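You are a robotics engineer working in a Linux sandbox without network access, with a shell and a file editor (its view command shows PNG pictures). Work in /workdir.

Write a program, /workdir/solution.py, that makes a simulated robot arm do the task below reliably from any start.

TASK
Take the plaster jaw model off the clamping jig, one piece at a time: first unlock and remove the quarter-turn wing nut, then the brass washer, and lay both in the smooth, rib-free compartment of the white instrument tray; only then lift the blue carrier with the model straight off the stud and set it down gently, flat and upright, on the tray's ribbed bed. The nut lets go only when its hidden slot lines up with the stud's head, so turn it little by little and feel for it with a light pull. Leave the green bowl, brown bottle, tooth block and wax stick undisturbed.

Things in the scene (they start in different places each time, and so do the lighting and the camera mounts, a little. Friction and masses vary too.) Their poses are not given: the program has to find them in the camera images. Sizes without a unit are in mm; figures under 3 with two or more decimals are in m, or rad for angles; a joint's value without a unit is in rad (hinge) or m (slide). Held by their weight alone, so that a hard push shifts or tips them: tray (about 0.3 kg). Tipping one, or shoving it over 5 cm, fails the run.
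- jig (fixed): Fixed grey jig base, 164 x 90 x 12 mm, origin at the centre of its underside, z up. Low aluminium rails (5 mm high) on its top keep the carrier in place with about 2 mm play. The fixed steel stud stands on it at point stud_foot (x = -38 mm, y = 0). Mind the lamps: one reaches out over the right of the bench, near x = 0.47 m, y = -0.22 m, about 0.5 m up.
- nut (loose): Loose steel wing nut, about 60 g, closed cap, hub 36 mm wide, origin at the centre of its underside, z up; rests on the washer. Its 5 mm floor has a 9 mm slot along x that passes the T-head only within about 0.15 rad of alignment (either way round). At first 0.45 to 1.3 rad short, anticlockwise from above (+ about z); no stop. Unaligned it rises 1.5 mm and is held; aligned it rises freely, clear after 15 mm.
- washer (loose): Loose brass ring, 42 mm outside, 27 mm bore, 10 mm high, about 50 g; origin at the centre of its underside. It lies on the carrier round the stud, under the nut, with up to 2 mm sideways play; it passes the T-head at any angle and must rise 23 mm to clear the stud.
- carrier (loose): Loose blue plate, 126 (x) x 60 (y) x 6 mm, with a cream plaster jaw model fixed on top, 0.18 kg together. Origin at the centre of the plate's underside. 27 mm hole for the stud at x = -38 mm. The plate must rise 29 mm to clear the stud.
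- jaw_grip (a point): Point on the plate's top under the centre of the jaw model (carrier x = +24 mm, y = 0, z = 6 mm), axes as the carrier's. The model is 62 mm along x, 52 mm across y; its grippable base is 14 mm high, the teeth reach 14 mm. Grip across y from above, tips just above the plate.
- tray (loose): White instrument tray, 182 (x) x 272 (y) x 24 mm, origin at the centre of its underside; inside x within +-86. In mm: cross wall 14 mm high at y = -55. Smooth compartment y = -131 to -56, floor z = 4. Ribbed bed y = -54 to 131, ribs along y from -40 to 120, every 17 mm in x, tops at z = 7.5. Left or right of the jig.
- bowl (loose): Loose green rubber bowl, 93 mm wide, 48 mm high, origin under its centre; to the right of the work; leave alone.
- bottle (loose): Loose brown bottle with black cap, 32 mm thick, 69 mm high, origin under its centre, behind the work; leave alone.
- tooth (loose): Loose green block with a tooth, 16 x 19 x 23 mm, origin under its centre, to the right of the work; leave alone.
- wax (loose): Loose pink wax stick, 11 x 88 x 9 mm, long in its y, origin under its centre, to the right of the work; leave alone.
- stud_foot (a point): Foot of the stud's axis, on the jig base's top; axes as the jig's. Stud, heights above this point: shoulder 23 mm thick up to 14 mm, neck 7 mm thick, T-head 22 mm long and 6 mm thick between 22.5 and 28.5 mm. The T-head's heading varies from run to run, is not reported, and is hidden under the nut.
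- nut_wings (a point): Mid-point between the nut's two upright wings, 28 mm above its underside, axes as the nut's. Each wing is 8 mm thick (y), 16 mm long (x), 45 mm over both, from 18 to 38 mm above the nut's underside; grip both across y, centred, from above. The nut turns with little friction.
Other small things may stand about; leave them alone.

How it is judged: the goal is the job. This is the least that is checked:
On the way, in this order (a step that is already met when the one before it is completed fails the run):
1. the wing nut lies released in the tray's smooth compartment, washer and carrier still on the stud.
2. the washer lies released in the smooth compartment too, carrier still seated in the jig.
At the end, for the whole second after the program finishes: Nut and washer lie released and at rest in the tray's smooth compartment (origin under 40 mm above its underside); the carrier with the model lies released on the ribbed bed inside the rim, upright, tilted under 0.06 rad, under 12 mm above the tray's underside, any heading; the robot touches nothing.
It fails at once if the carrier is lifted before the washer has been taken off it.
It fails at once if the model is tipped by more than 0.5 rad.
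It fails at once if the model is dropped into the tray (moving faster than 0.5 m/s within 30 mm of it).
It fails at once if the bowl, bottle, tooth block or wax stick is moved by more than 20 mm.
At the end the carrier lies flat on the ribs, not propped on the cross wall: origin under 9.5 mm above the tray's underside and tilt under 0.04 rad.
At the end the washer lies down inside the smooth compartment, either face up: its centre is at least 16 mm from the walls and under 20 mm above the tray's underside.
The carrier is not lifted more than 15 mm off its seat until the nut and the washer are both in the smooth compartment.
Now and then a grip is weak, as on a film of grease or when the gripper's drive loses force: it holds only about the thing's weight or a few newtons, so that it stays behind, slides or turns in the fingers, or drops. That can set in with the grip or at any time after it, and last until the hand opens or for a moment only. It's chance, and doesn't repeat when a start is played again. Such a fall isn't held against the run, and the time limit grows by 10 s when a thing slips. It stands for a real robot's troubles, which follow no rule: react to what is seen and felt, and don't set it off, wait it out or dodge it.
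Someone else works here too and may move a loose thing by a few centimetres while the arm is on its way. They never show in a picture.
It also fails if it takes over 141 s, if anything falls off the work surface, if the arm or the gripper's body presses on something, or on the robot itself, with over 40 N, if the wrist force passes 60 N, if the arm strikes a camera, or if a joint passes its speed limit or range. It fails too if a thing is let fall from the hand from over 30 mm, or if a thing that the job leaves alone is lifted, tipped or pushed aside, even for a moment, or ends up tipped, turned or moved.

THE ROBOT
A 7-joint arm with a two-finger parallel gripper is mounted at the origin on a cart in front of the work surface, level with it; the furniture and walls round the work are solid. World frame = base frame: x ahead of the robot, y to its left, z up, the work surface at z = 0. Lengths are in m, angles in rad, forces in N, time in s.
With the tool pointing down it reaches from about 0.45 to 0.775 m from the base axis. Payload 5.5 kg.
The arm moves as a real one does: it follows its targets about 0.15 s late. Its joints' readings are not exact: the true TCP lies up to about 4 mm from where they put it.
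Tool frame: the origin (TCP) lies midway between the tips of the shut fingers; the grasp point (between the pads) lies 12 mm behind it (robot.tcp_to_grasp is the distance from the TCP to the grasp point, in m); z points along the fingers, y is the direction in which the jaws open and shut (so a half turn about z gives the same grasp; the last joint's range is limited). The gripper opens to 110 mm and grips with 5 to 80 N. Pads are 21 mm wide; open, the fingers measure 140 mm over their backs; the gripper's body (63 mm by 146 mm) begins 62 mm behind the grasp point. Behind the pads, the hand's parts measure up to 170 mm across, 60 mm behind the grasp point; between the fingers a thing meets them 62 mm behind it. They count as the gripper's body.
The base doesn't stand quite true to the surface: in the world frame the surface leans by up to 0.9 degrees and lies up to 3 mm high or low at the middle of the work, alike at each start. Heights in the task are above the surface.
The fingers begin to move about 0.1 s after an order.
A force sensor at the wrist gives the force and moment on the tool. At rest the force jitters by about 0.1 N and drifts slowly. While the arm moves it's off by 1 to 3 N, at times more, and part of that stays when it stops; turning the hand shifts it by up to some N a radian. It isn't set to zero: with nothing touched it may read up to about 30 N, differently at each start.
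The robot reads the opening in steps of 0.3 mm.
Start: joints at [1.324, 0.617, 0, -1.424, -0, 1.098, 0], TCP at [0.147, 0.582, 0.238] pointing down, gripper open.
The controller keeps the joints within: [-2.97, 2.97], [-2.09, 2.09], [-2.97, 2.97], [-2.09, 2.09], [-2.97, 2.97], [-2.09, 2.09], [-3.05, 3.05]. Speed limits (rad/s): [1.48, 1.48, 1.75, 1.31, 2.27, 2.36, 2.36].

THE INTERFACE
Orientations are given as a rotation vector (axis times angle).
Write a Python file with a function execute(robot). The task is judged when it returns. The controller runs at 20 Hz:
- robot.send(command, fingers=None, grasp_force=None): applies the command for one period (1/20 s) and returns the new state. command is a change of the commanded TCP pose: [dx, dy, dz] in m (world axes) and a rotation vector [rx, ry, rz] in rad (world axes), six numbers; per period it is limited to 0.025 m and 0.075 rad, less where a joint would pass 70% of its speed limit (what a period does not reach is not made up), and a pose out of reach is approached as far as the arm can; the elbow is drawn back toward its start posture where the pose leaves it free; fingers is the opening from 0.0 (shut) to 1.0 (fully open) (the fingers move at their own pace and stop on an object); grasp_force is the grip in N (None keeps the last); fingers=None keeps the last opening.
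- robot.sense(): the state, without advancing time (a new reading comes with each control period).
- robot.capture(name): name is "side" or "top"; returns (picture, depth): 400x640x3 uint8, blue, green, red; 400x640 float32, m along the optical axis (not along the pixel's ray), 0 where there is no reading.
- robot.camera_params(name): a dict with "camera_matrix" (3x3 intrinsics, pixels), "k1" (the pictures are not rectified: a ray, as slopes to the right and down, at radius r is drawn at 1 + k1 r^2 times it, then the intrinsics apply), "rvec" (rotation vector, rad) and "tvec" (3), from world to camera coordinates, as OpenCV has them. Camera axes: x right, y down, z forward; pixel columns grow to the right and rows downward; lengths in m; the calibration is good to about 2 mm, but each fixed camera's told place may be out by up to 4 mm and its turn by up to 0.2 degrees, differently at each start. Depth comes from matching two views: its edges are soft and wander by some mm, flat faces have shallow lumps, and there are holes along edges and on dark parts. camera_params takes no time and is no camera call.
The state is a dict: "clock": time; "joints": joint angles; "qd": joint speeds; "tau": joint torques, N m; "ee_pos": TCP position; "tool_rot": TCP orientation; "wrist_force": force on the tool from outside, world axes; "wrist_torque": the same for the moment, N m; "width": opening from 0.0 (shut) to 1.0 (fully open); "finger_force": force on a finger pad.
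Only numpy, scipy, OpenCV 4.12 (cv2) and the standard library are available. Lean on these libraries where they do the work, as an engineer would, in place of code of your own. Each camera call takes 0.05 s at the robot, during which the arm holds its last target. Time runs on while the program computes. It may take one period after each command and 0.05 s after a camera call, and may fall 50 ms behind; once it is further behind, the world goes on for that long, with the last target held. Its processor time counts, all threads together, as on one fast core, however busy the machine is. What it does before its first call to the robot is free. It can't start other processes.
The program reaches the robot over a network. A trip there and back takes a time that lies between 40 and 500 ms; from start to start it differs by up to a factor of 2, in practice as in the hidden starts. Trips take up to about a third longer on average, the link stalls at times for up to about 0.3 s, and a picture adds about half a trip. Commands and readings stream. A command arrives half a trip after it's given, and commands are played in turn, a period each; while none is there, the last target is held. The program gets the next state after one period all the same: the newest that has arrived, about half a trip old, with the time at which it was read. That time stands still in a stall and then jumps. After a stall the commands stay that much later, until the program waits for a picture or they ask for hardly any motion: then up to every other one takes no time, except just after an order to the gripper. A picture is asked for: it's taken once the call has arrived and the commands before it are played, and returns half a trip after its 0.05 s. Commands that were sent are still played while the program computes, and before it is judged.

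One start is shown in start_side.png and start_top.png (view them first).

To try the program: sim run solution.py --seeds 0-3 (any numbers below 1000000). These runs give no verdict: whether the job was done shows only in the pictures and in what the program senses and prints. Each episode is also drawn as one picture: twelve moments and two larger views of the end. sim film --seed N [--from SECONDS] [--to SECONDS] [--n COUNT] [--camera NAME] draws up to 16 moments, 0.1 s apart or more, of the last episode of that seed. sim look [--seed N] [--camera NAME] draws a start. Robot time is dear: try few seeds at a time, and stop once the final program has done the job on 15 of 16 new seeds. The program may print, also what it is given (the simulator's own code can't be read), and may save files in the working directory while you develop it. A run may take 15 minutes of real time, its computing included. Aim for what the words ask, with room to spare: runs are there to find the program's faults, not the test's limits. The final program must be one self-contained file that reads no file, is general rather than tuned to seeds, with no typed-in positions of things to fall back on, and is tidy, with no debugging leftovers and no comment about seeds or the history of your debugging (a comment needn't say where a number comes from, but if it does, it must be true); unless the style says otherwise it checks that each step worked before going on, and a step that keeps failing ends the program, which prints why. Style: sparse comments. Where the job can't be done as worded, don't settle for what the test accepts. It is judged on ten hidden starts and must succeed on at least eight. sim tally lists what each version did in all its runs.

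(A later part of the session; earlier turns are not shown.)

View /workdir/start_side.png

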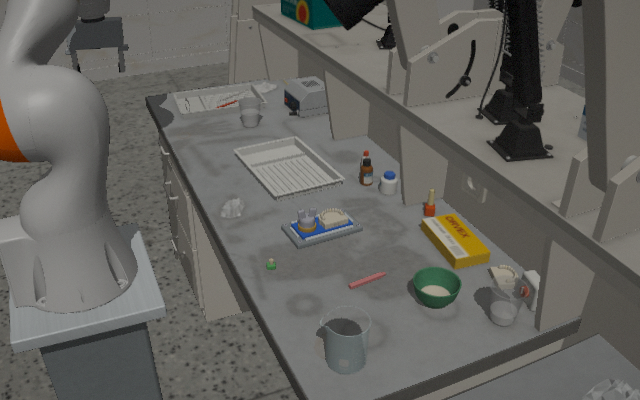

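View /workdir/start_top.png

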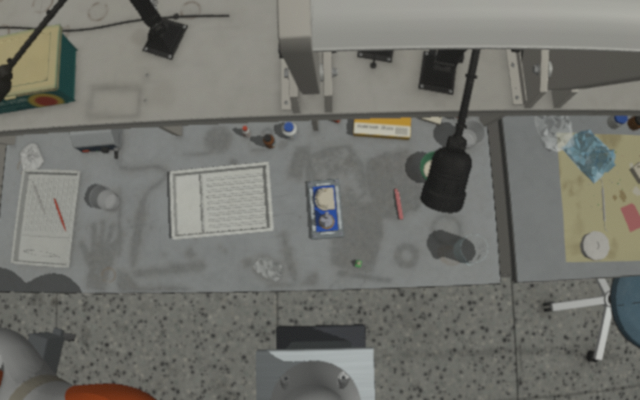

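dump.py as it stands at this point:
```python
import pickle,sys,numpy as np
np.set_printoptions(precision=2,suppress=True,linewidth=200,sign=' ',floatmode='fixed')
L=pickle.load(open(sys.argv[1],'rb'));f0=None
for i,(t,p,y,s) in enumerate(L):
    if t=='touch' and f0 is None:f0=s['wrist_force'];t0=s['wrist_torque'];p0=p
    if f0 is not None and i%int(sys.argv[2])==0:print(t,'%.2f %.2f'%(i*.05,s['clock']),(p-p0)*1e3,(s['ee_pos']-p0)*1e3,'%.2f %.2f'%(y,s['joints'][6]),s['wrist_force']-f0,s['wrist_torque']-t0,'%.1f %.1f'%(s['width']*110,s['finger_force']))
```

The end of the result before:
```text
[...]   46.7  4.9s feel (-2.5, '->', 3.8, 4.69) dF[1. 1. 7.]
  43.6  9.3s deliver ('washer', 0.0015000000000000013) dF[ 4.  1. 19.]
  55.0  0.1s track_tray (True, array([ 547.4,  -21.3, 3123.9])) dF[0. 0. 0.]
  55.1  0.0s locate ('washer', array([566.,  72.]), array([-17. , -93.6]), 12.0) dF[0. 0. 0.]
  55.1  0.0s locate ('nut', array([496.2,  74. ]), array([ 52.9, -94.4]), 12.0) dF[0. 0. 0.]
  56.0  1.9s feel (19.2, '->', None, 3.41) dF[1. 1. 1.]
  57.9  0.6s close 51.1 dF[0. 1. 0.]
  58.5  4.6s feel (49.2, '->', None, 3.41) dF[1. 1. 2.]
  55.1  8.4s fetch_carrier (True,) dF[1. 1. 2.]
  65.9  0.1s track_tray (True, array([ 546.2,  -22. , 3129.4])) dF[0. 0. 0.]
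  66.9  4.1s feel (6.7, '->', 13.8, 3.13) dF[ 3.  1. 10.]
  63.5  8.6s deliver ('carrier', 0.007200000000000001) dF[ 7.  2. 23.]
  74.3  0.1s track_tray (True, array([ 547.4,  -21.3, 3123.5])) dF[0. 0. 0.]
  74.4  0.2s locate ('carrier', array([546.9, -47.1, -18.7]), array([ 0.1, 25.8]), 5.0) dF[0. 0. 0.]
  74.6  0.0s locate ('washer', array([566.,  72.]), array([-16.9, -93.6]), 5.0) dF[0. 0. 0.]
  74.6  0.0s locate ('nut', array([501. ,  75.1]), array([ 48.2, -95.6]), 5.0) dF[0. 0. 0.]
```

View /workdir/pics/film_12_0.png

```bash
cd /workdir; cat > dump.py <<'E'
import pickle,sys,numpy as np
np.set_printoptions(precision=1,suppress=True,linewidth=200,sign=' ',floatmode='fixed')
L=pickle.load(open('data/r_%s.pkl'%sys.argv[1],'rb'))['log'];a,b,n=float(sys.argv[2]),float(sys.argv[3]),int(sys.argv[4]);f0=None;c=L[0][3]['ee_pos'].copy()
for i,(t,cmd,k,s) in enumerate(L):
    c=c+cmd[:3]
    if a<=s['clock']<=b:
        if f0 is None:f0=s['wrist_force'];t0=s['wrist_torque']
        if i%n==0 or k:print('%.2f'%s['clock'],t[:5],'cz %.2f z %.2f'%(c[2]*1e3,s['ee_pos'][2]*1e3),s['ee_pos'][:2]*1e3,s['wrist_force']-f0,'tz %.2f'%(s['wrist_torque']-t0)[2],'w %.1f ff %.1f'%(s['width']*110,s['finger_force']),k or '')
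E
python3 dump.py 27167 21 33 3; python3 dump.py 27167 84.5 90 2
```

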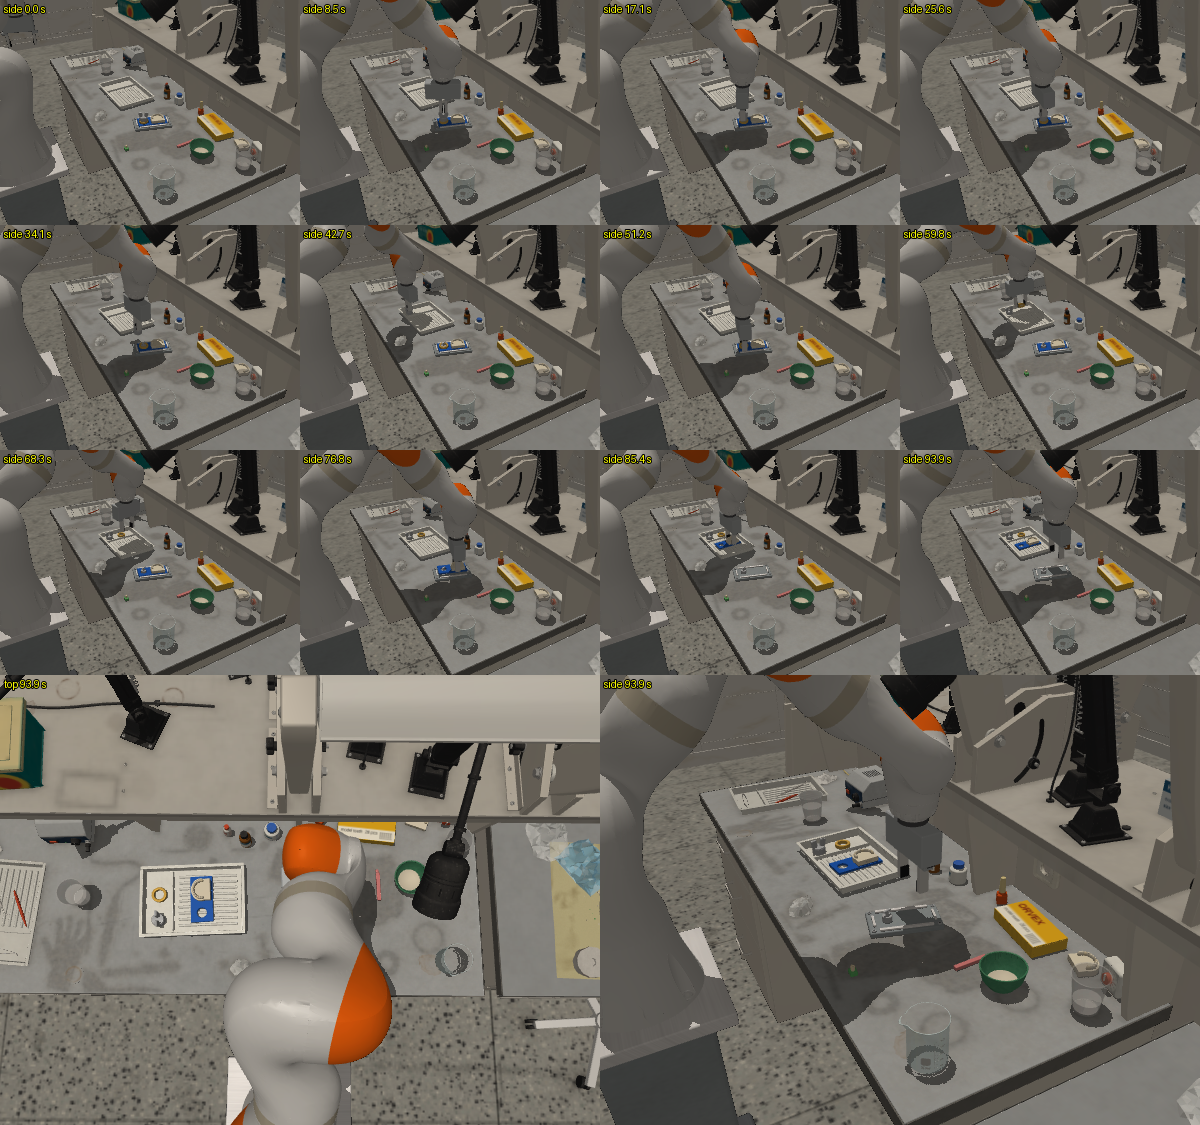

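```text
21.02 close cz 54.91 z 54.93 [520.6 -37.1] [ 0.0  0.0  0.0] tz 0.00 w 7.8 ff 14.0 
21.13 fetch cz 55.51 z 54.93 [520.6 -37.1] [ 0.1 -0.0 -0.2] tz 0.00 w 7.8 ff 14.0 
21.29 fetch cz 55.51 z 54.93 [520.6 -37.2] [ 0.2 -0.0 -0.3] tz 0.01 w 7.8 ff 14.0 
21.47 fetch cz 55.51 z 54.92 [520.6 -37.2] [ 0.1 -0.1 -0.4] tz 0.00 w 7.8 ff 14.0 
21.63 fetch cz 55.51 z 55.22 [520.6 -37.1] [ 0.3 -0.1 -1.9] tz 0.01 w 7.8 ff 14.0 
21.77 feel cz 55.51 z 55.44 [520.6 -37.1] [ 0.5  0.5 -1.5] tz 0.00 w 7.8 ff 14.0 
21.88 feel cz 55.51 z 55.45 [520.6 -37.1] [ 0.3 -0.4 -1.6] tz 0.01 w 7.8 ff 14.0 
22.07 feel cz 55.51 z 55.45 [520.6 -37.1] [ 0.6 -0.0 -1.3] tz 0.05 w 7.8 ff 14.0 
22.15 feel cz 55.51 z 55.47 [520.6 -37.2] [ 0.3  0.2 -2.2] tz 0.05 w 7.8 ff 14.0 
22.38 feel cz 55.51 z 55.49 [520.6 -37.2] [ 0.4  0.4 -1.8] tz 0.05 w 7.8 ff 14.0 
22.52 feel cz 57.50 z 55.49 [520.6 -37.1] [ 0.3  0.3 -1.9] tz 0.04 w 7.8 ff 14.0 
22.68 feel cz 57.50 z 55.49 [520.6 -37.1] [ 0.4  0.3 -1.9] tz 0.05 w 7.8 ff 14.0 
22.83 feel cz 57.51 z 55.49 [520.6 -37.1] [ 0.4  0.3 -1.7] tz 0.05 w 7.8 ff 14.0 
22.95 feel cz 57.51 z 55.56 [520.6 -37.1] [ 0.2  0.3 -2.1] tz 0.05 w 7.8 ff 14.0 
23.13 feel cz 58.32 z 56.99 [520.6 -37.1] [ 0.8 -0.3 -6.5] tz 0.05 w 7.8 ff 14.0 
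23.22 fetch cz 55.50 z 57.21 [520.6 -37.1] [ 1.3 -0.5 -9.6] tz 0.06 w 7.8 ff 14.0 
23.38 fetch cz 55.50 z 57.29 [520.5 -37.2] [  1.6  -0.5 -10.9] tz 0.06 w 7.8 ff 14.0 
23.57 fetch cz 55.50 z 57.45 [520.5 -37.2] [ 1.5 -0.9 -9.2] tz 0.09 w 7.8 ff 14.0 
23.72 feel cz 55.50 z 56.16 [520.6 -37.1] [ 0.0  0.1 -1.8] tz 0.04 w 7.8 ff 14.0 
23.84 feel cz 55.50 z 55.60 [520.6 -37.1] [ 0.7  0.2 -1.8] tz 0.04 w 7.8 ff 14.0 
24.02 feel cz 55.50 z 55.49 [520.6 -37.1] [ 0.2  0.6 -2.2] tz 0.06 w 7.8 ff 14.0 
24.06 feel cz 55.50 z 55.48 [520.6 -37.1] [ 0.3  0.3 -2.4] tz 0.06 w 7.8 ff 14.0 
24.32 feel cz 55.50 z 55.48 [520.6 -37.1] [ 0.5  0.2 -1.7] tz 0.06 w 7.8 ff 14.0 
24.47 feel cz 57.49 z 55.48 [520.6 -37.1] [ 0.4  0.2 -1.8] tz 0.06 w 7.8 ff 14.0 
24.58 feel cz 57.50 z 55.48 [520.6 -37.1] [ 0.5  0.1 -1.8] tz 0.06 w 7.8 ff 14.0 
24.74 feel cz 57.50 z 55.49 [520.6 -37.1] [ 0.4  0.1 -1.7] tz 0.06 w 7.8 ff 14.0 
24.92 feel cz 57.50 z 55.49 [520.6 -37.1] [ 0.4  0.2 -2.0] tz 0.07 w 7.8 ff 14.0 
25.06 feel cz 57.91 z 56.38 [520.6 -37.1] [ 0.4  0.2 -1.9] tz 0.06 w 7.8 ff 14.0 
25.23 feel cz 59.00 z 57.33 [520.6 -37.1] [ 0.4 -0.7 -3.5] tz 0.07 w 7.8 ff 14.0 
25.36 feel cz 59.00 z 57.42 [520.6 -37.2] [ 0.4 -0.7 -3.8] tz 0.07 w 7.8 ff 14.0 
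25.52 feel cz 59.00 z 57.45 [520.6 -37.2] [ 0.4 -0.6 -3.9] tz 0.06 w 7.8 ff 14.0 
25.68 feel cz 59.00 z 57.59 [520.6 -37.2] [ 0.4 -1.1 -4.9] tz 0.07 w 7.8 ff 14.0 
25.78 feel cz 57.87 z 58.18 [520.5 -37.2] [  0.9  -1.3 -11.7] tz 0.13 w 7.8 ff 14.0 
25.93 fetch cz 56.47 z 58.62 [520.4 -37.3] [  1.3  -3.1 -13.9] tz 0.16 w 7.8 ff 14.0 
26.07 fetch cz 56.47 z 58.70 [520.4 -37.3] [  1.2  -2.9 -13.7] tz 0.17 w 7.8 ff 14.0 
26.27 fetch cz 56.47 z 58.71 [520.4 -37.3] [  1.1  -3.0 -13.6] tz 0.18 w 7.8 ff 14.0 
26.39 feel cz 56.47 z 58.64 [520.4 -37.3] [ 0.5 -2.9 -8.2] tz 0.18 w 7.8 ff 14.0 
26.57 feel cz 56.47 z 57.07 [520.6 -37.2] [ 0.3 -0.1 -2.3] tz 0.06 w 7.8 ff 14.0 
26.73 feel cz 56.47 z 56.50 [520.6 -37.1] [ 0.1 -0.1 -2.0] tz 0.06 w 7.8 ff 14.0 
26.87 feel cz 56.47 z 56.45 [520.6 -37.1] [-0.4  0.4 -1.9] tz 0.08 w 7.8 ff 14.0 
26.92 feel cz 56.47 z 56.45 [520.6 -37.1] [ 0.2  0.5 -2.0] tz 0.08 w 7.8 ff 14.0 
27.18 feel cz 57.14 z 56.45 [520.6 -37.1] [ 0.4  0.4 -2.0] tz 0.08 w 7.8 ff 14.0 
27.32 feel cz 58.47 z 56.45 [520.6 -37.1] [ 0.5  0.6 -1.8] tz 0.07 w 7.8 ff 14.0 
27.48 feel cz 58.47 z 56.45 [520.6 -37.1] [ 0.3  0.6 -1.9] tz 0.08 w 7.8 ff 14.0 
27.59 feel cz 58.47 z 56.45 [520.6 -37.1] [ 0.4  0.5 -1.9] tz 0.07 w 7.8 ff 14.0 
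27.77 feel cz 58.48 z 56.64 [520.6 -37.1] [ 0.3  0.5 -2.2] tz 0.07 w 7.8 ff 14.0 
27.93 feel cz 59.62 z 57.99 [520.6 -37.2] [ 0.1 -1.0 -3.0] tz 0.09 w 7.8 ff 14.0 
28.01 feel cz 59.97 z 58.27 [520.6 -37.2] [ 0.2 -1.2 -3.1] tz 0.09 w 7.8 ff 14.0 
28.19 feel cz 59.97 z 58.42 [520.6 -37.2] [ 0.2 -1.2 -3.1] tz 0.09 w 7.8 ff 14.0 
28.37 feel cz 59.97 z 58.43 [520.6 -37.2] [ 0.2 -1.2 -3.2] tz 0.09 w 7.8 ff 14.0 
28.42 feel cz 59.97 z 58.47 [520.6 -37.2] [ 0.1 -1.3 -3.3] tz 0.09 w 7.8 ff 14.0 
28.64 feel cz 59.97 z 59.65 [520.6 -37.4] [ 0.3 -3.5 -3.6] tz 0.13 w 7.8 ff 14.0 
28.82 fetch cz 59.97 z 59.90 [520.6 -37.4] [ 0.5 -3.5 -3.7] tz 0.13 w 7.8 ff 14.0 
28.95 fetch cz 59.97 z 59.92 [520.6 -37.4] [ 0.5 -3.4 -3.7] tz 0.14 w 7.8 ff 14.0 
29.09 feel cz 59.97 z 59.91 [520.6 -37.4] [ 0.4 -3.4 -3.6] tz 0.13 w 7.8 ff 14.0 
29.25 feel cz 59.97 z 59.92 [520.6 -37.4] [ 0.3 -3.3 -3.5] tz 0.13 w 7.8 ff 14.0 
29.38 feel cz 59.97 z 59.92 [520.6 -37.4] [ 0.3 -3.4 -3.6] tz 0.13 w 7.8 ff 14.0 
29.58 feel cz 59.97 z 59.94 [520.6 -37.3] [-0.5 -2.4 -2.3] tz 0.10 w 7.8 ff 14.0 
29.73 feel cz 60.97 z 59.94 [520.6 -37.3] [ 0.2 -2.1 -2.3] tz 0.10 w 7.8 ff 14.0 
29.87 feel cz 62.96 z 59.94 [520.6 -37.3] [ 0.1 -2.1 -2.1] tz 0.11 w 7.8 ff 14.0 
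29.98 feel cz 62.96 z 59.95 [520.6 -37.3] [ 0.3 -1.9 -2.1] tz 0.10 w 7.8 ff 14.0 
30.09 feel cz 62.96 z 59.95 [520.6 -37.3] [ 0.2 -2.1 -2.2] tz 0.10 w 7.8 ff 14.0 
30.15 feel cz 62.96 z 59.95 [520.6 -37.3] [ 0.1 -2.1 -2.1] tz 0.10 w 7.8 ff 14.0 
30.48 feel cz 64.05 z 61.91 [520.7 -37.3] [ 0.4 -2.2 -2.3] tz 0.11 w 7.8 ff 14.0 
30.62 feel cz 65.65 z 62.79 [520.7 -37.2] [ 0.5 -2.2 -2.2] tz 0.11 w 7.8 ff 14.0 
30.77 feel cz 65.92 z 62.92 [520.7 -37.2] [ 0.6 -2.1 -2.4] tz 0.11 w 7.8 ff 14.0 
30.84 feel cz 65.94 z 62.94 [520.7 -37.3] [ 0.6 -2.1 -2.2] tz 0.11 w 7.8 ff 14.0 
31.07 feel cz 66.00 z 63.20 [520.7 -37.2] [ 0.4 -2.3 -2.5] tz 0.10 w 7.8 ff 14.0 
31.21 feel cz 67.00 z 64.57 [520.7 -37.2] [ 0.5 -1.1 -1.6] tz 0.09 w 7.8 ff 14.0 
31.34 feel cz 68.30 z 65.54 [520.7 -37.1] [ 0.3  0.1 -1.6] tz 0.09 w 7.8 ff 14.0 
31.50 feel cz 68.85 z 65.87 [520.7 -37.0] [ 0.4  0.4 -1.9] tz 0.08 w 7.8 ff 14.0 
31.66 feel cz 69.03 z 66.23 [520.6 -37.0] [ 0.4  0.5 -2.1] tz 0.08 w 7.8 ff 14.0 
31.82 feel cz 70.08 z 67.40 [520.7 -37.0] [ 0.6  0.5 -1.8] tz 0.08 w 7.8 ff 14.0 
31.82 feel cz 70.41 z 67.40 [520.7 -37.0] [ 0.6  0.5 -1.8] tz 0.08 w 7.8 ff 14.0 
32.13 feel cz 71.81 z 68.88 [520.7 -37.0] [ 0.4  0.5 -1.7] tz 0.08 w 7.8 ff 14.0 
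32.27 feel cz 71.91 z 69.04 [520.7 -37.0] [ 0.3  0.4 -1.9] tz 0.09 w 7.8 ff 14.0 
32.38 feel cz 71.91 z 69.58 [520.7 -37.0] [ 0.4  0.5 -1.8] tz 0.09 w 7.8 ff 14.0 
32.58 feel cz 71.91 z 71.01 [520.7 -37.0] [ 0.3  0.4 -1.7] tz 0.08 w 7.8 ff 14.0 
32.67 feel cz 71.91 z 71.62 [520.7 -37.0] [ 0.4  0.2 -1.8] tz 0.08 w 7.8 ff 14.0 
32.88 fetch cz 77.81 z 71.87 [520.7 -37.0] [ 0.3  0.3 -1.8] tz 0.08 w 7.8 ff 14.0 
32.99 fetch cz 86.08 z 71.88 [520.7 -37.0] [ 0.3  0.3 -1.8] tz 0.08 w 7.8 ff 14.0 
84.55 feel cz 20.56 z 21.30 [ 587.8  244.3] [ 0.1  0.1 -0.2] tz 0.00 w 51.1 ff 14.0 
84.69 feel cz 20.44 z 21.17 [ 587.8  244.3] [-0.0 -0.1 -0.0] tz 0.00 w 51.1 ff 14.0 
84.78 feel cz 20.37 z 21.15 [ 587.8  244.3] [-0.1 -0.1 -0.1] tz 0.00 w 51.1 ff 14.0 
84.88 feel cz 20.35 z 21.14 [ 587.8  244.3] [ 0.1 -0.1  0.1] tz -0.00 w 51.1 ff 14.0 
84.97 feel cz 20.32 z 21.04 [ 587.8  244.3] [ 0.1 -0.3  0.1] tz 0.00 w 51.1 ff 14.0 
85.08 feel cz 20.13 z 20.73 [ 587.8  244.3] [ 0.2 -0.2 -0.1] tz 0.00 w 51.1 ff 14.0 
85.17 feel cz 19.80 z 20.48 [ 587.8  244.3] [ 0.1 -0.1 -0.0] tz 0.01 w 51.1 ff 14.0 
85.27 feel cz 19.63 z 20.36 [ 587.8  244.3] [ 0.1 -0.1 -0.2] tz 0.01 w 51.1 ff 14.0 
85.38 feel cz 19.53 z 20.30 [ 587.8  244.3] [ 0.1 -0.2 -0.0] tz -0.00 w 51.1 ff 14.0 
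85.47 feel cz 19.49 z 20.26 [ 587.8  244.3] [ 0.0 -0.1 -0.1] tz 0.01 w 51.1 ff 14.0 
85.57 feel cz 19.44 z 20.17 [ 587.8  244.3] [ 0.0 -0.1 -0.1] tz 0.00 w 51.1 ff 14.0 
85.67 feel cz 19.26 z 19.89 [ 587.8  244.3] [ 0.1 -0.3 -0.2] tz 0.01 w 51.1 ff 14.0 
85.78 feel cz 18.99 z 19.68 [ 587.8  244.3] [ 0.1 -0.2 -0.0] tz -0.00 w 51.1 ff 14.0 
85.86 feel cz 18.84 z 19.56 [ 587.8  244.3] [ 0.0 -0.3 -0.2] tz 0.00 w 51.1 ff 14.0 
85.97 feel cz 18.69 z 19.45 [ 587.8  244.3] [ 0.1 -0.0 -0.2] tz 0.00 w 51.1 ff 14.0 
86.07 feel cz 18.64 z 19.40 [ 587.8  244.3] [ 0.2 -0.1 -0.0] tz 0.01 w 51.1 ff 14.0 
86.14 feel cz 18.56 z 19.34 [ 587.8  244.3] [ 0.1 -0.1 -0.2] tz 0.00 w 51.1 ff 14.0 
86.14 feel cz 18.55 z 19.34 [ 587.8  244.3] [ 0.1 -0.1 -0.2] tz 0.00 w 51.1 ff 14.0 
86.14 feel cz 18.55 z 19.34 [ 587.8  244.3] [ 0.1 -0.1 -0.2] tz 0.00 w 51.1 ff 14.0 
86.48 feel cz 18.29 z 18.69 [ 587.8  244.3] [ 0.1 -0.1 -0.3] tz -0.00 w 51.1 ff 14.0 
86.58 feel cz 17.88 z 18.63 [ 587.8  244.3] [ 0.2 -0.1 -0.3] tz 0.00 w 51.1 ff 14.0 
86.68 feel cz 17.84 z 18.60 [ 587.8  244.3] [ 0.3 -0.1 -0.2] tz 0.00 w 51.1 ff 14.0 
86.77 feel cz 17.79 z 18.53 [ 587.8  244.3] [ 0.1 -0.1 -0.2] tz -0.00 w 51.1 ff 14.0 
86.88 feel cz 17.70 z 18.42 [ 587.8  244.3] [ 0.1  0.1 -0.0] tz 0.00 w 51.1 ff 14.0 
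86.99 feel cz 17.45 z 18.08 [ 587.8  244.3] [ 0.1 -0.1 -0.1] tz 0.01 w 51.1 ff 14.0 
87.08 feel cz 17.19 z 17.87 [ 587.8  244.3] [ 0.1  0.0 -0.2] tz -0.00 w 51.1 ff 14.0 
87.13 feel cz 17.03 z 17.82 [ 587.8  244.3] [ 0.1  0.0 -0.1] tz 0.01 w 51.1 ff 14.0 
87.22 feel cz 16.99 z 17.76 [ 587.8  244.3] [ 0.1 -0.0 -0.1] tz 0.00 w 51.1 ff 14.0 
87.38 feel cz 16.89 z 17.63 [ 587.8  244.3] [ 0.0 -0.1 -0.2] tz 0.00 w 51.1 ff 14.0 
87.47 feel cz 16.75 z 17.42 [ 587.8  244.3] [-0.1 -0.1 -0.2] tz 0.01 w 51.1 ff 14.0 
87.55 feel cz 16.57 z 17.23 [ 587.8  244.3] [ 0.0 -0.2 -0.2] tz 0.00 w 51.1 ff 14.0 
87.67 feel cz 16.30 z 17.02 [ 587.8  244.3] [ 0.1 -0.2 -0.2] tz -0.00 w 51.1 ff 14.0 
87.70 feel cz 16.20 z 16.99 [ 587.8  244.3] [ 0.1 -0.1 -0.1] tz 0.00 w 51.1 ff 14.0 
87.80 feel cz 16.17 z 16.92 [ 587.8  244.3] [ 0.1 -0.3 -0.3] tz -0.00 w 51.1 ff 14.0 
87.94 feel cz 15.97 z 16.75 [ 587.8  244.3] [ 0.1 -0.1 -0.1] tz -0.00 w 51.1 ff 14.0 
88.04 feel cz 15.87 z 16.58 [ 587.8  244.3] [ 0.1 -0.2 -0.2] tz 0.01 w 51.1 ff 14.0 
88.17 feel cz 15.59 z 16.31 [ 587.8  244.3] [ 0.2 -0.2 -0.4] tz 0.01 w 51.1 ff 14.0 
88.27 feel cz 15.44 z 16.18 [ 587.8  244.3] [ 0.3 -0.2 -0.1] tz 0.00 w 51.1 ff 14.0 
88.39 feel cz 15.36 z 16.11 [ 587.8  244.3] [-0.4 -0.4  1.9] tz 0.01 w 51.1 ff 14.0 
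88.49 feel cz 15.29 z 16.06 [ 587.8  244.3] [-1.3 -0.7  5.5] tz -0.01 w 51.1 ff 14.0 
88.57 deliv cz 16.18 z 16.02 [ 587.8  244.3] [-2.0 -0.7  8.2] tz -0.01 w 51.1 ff 14.0 {'fingers': 0.5736338955162484}
88.67 deliv cz 16.18 z 15.95 [ 587.9  244.3] [-3.3 -1.3 13.8] tz -0.01 w 51.1 ff 14.0 
88.77 deliv cz 16.18 z 15.90 [ 587.9  244.3] [-4.5 -1.8 17.7] tz -0.02 w 51.1 ff 14.0 
88.89 deliv cz 16.18 z 15.86 [ 587.9  244.3] [-5.4 -2.1 20.4] tz -0.04 w 51.1 ff 14.0 
88.97 deliv cz 16.18 z 15.99 [ 587.9  244.3] [-2.3 -0.8 10.3] tz -0.01 w 51.1 ff 14.0 
89.07 deliv cz 16.18 z 16.07 [ 587.9  244.3] [ 0.1 -0.0  1.6] tz 0.00 w 58.6 ff 0.0 
89.17 deliv cz 17.21 z 16.14 [ 587.9  244.3] [ 0.0 -0.0  1.8] tz 0.01 w 62.6 ff 0.0 
89.23 deliv cz 24.52 z 16.15 [ 587.9  244.3] [ 0.0 -0.0  1.7] tz 0.01 w 62.9 ff 0.0 
89.38 deliv cz 36.54 z 16.17 [ 587.9  244.3] [ 0.0 -0.1  1.7] tz 0.00 w 62.9 ff 0.0 
89.48 deliv cz 50.58 z 16.17 [ 587.9  244.3] [ 0.1  0.0  1.6] tz 0.00 w 63.3 ff 0.0 
89.59 deliv cz 63.95 z 16.18 [ 587.9  244.3] [ 0.2  0.0  1.5] tz 0.00 w 63.3 ff 0.0 
89.67 deliv cz 73.95 z 16.89 [ 587.8  244.3] [ 0.1 -0.0  0.6] tz 0.01 w 63.3 ff 0.0 
89.78 deliv cz 77.89 z 21.46 [ 587.7  244.3] [ 0.2  0.0  0.4] tz 0.00 w 63.3 ff 0.0 
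89.86  cz 78.22 z 29.03 [ 587.8  244.4] [ 0.5 -0.5  1.0] tz -0.00 w 63.3 ff 0.0 
89.94  cz 79.17 z 39.06 [ 587.9  244.5] [-0.2  0.4  1.1] tz 0.01 w 63.3 ff 0.0
```

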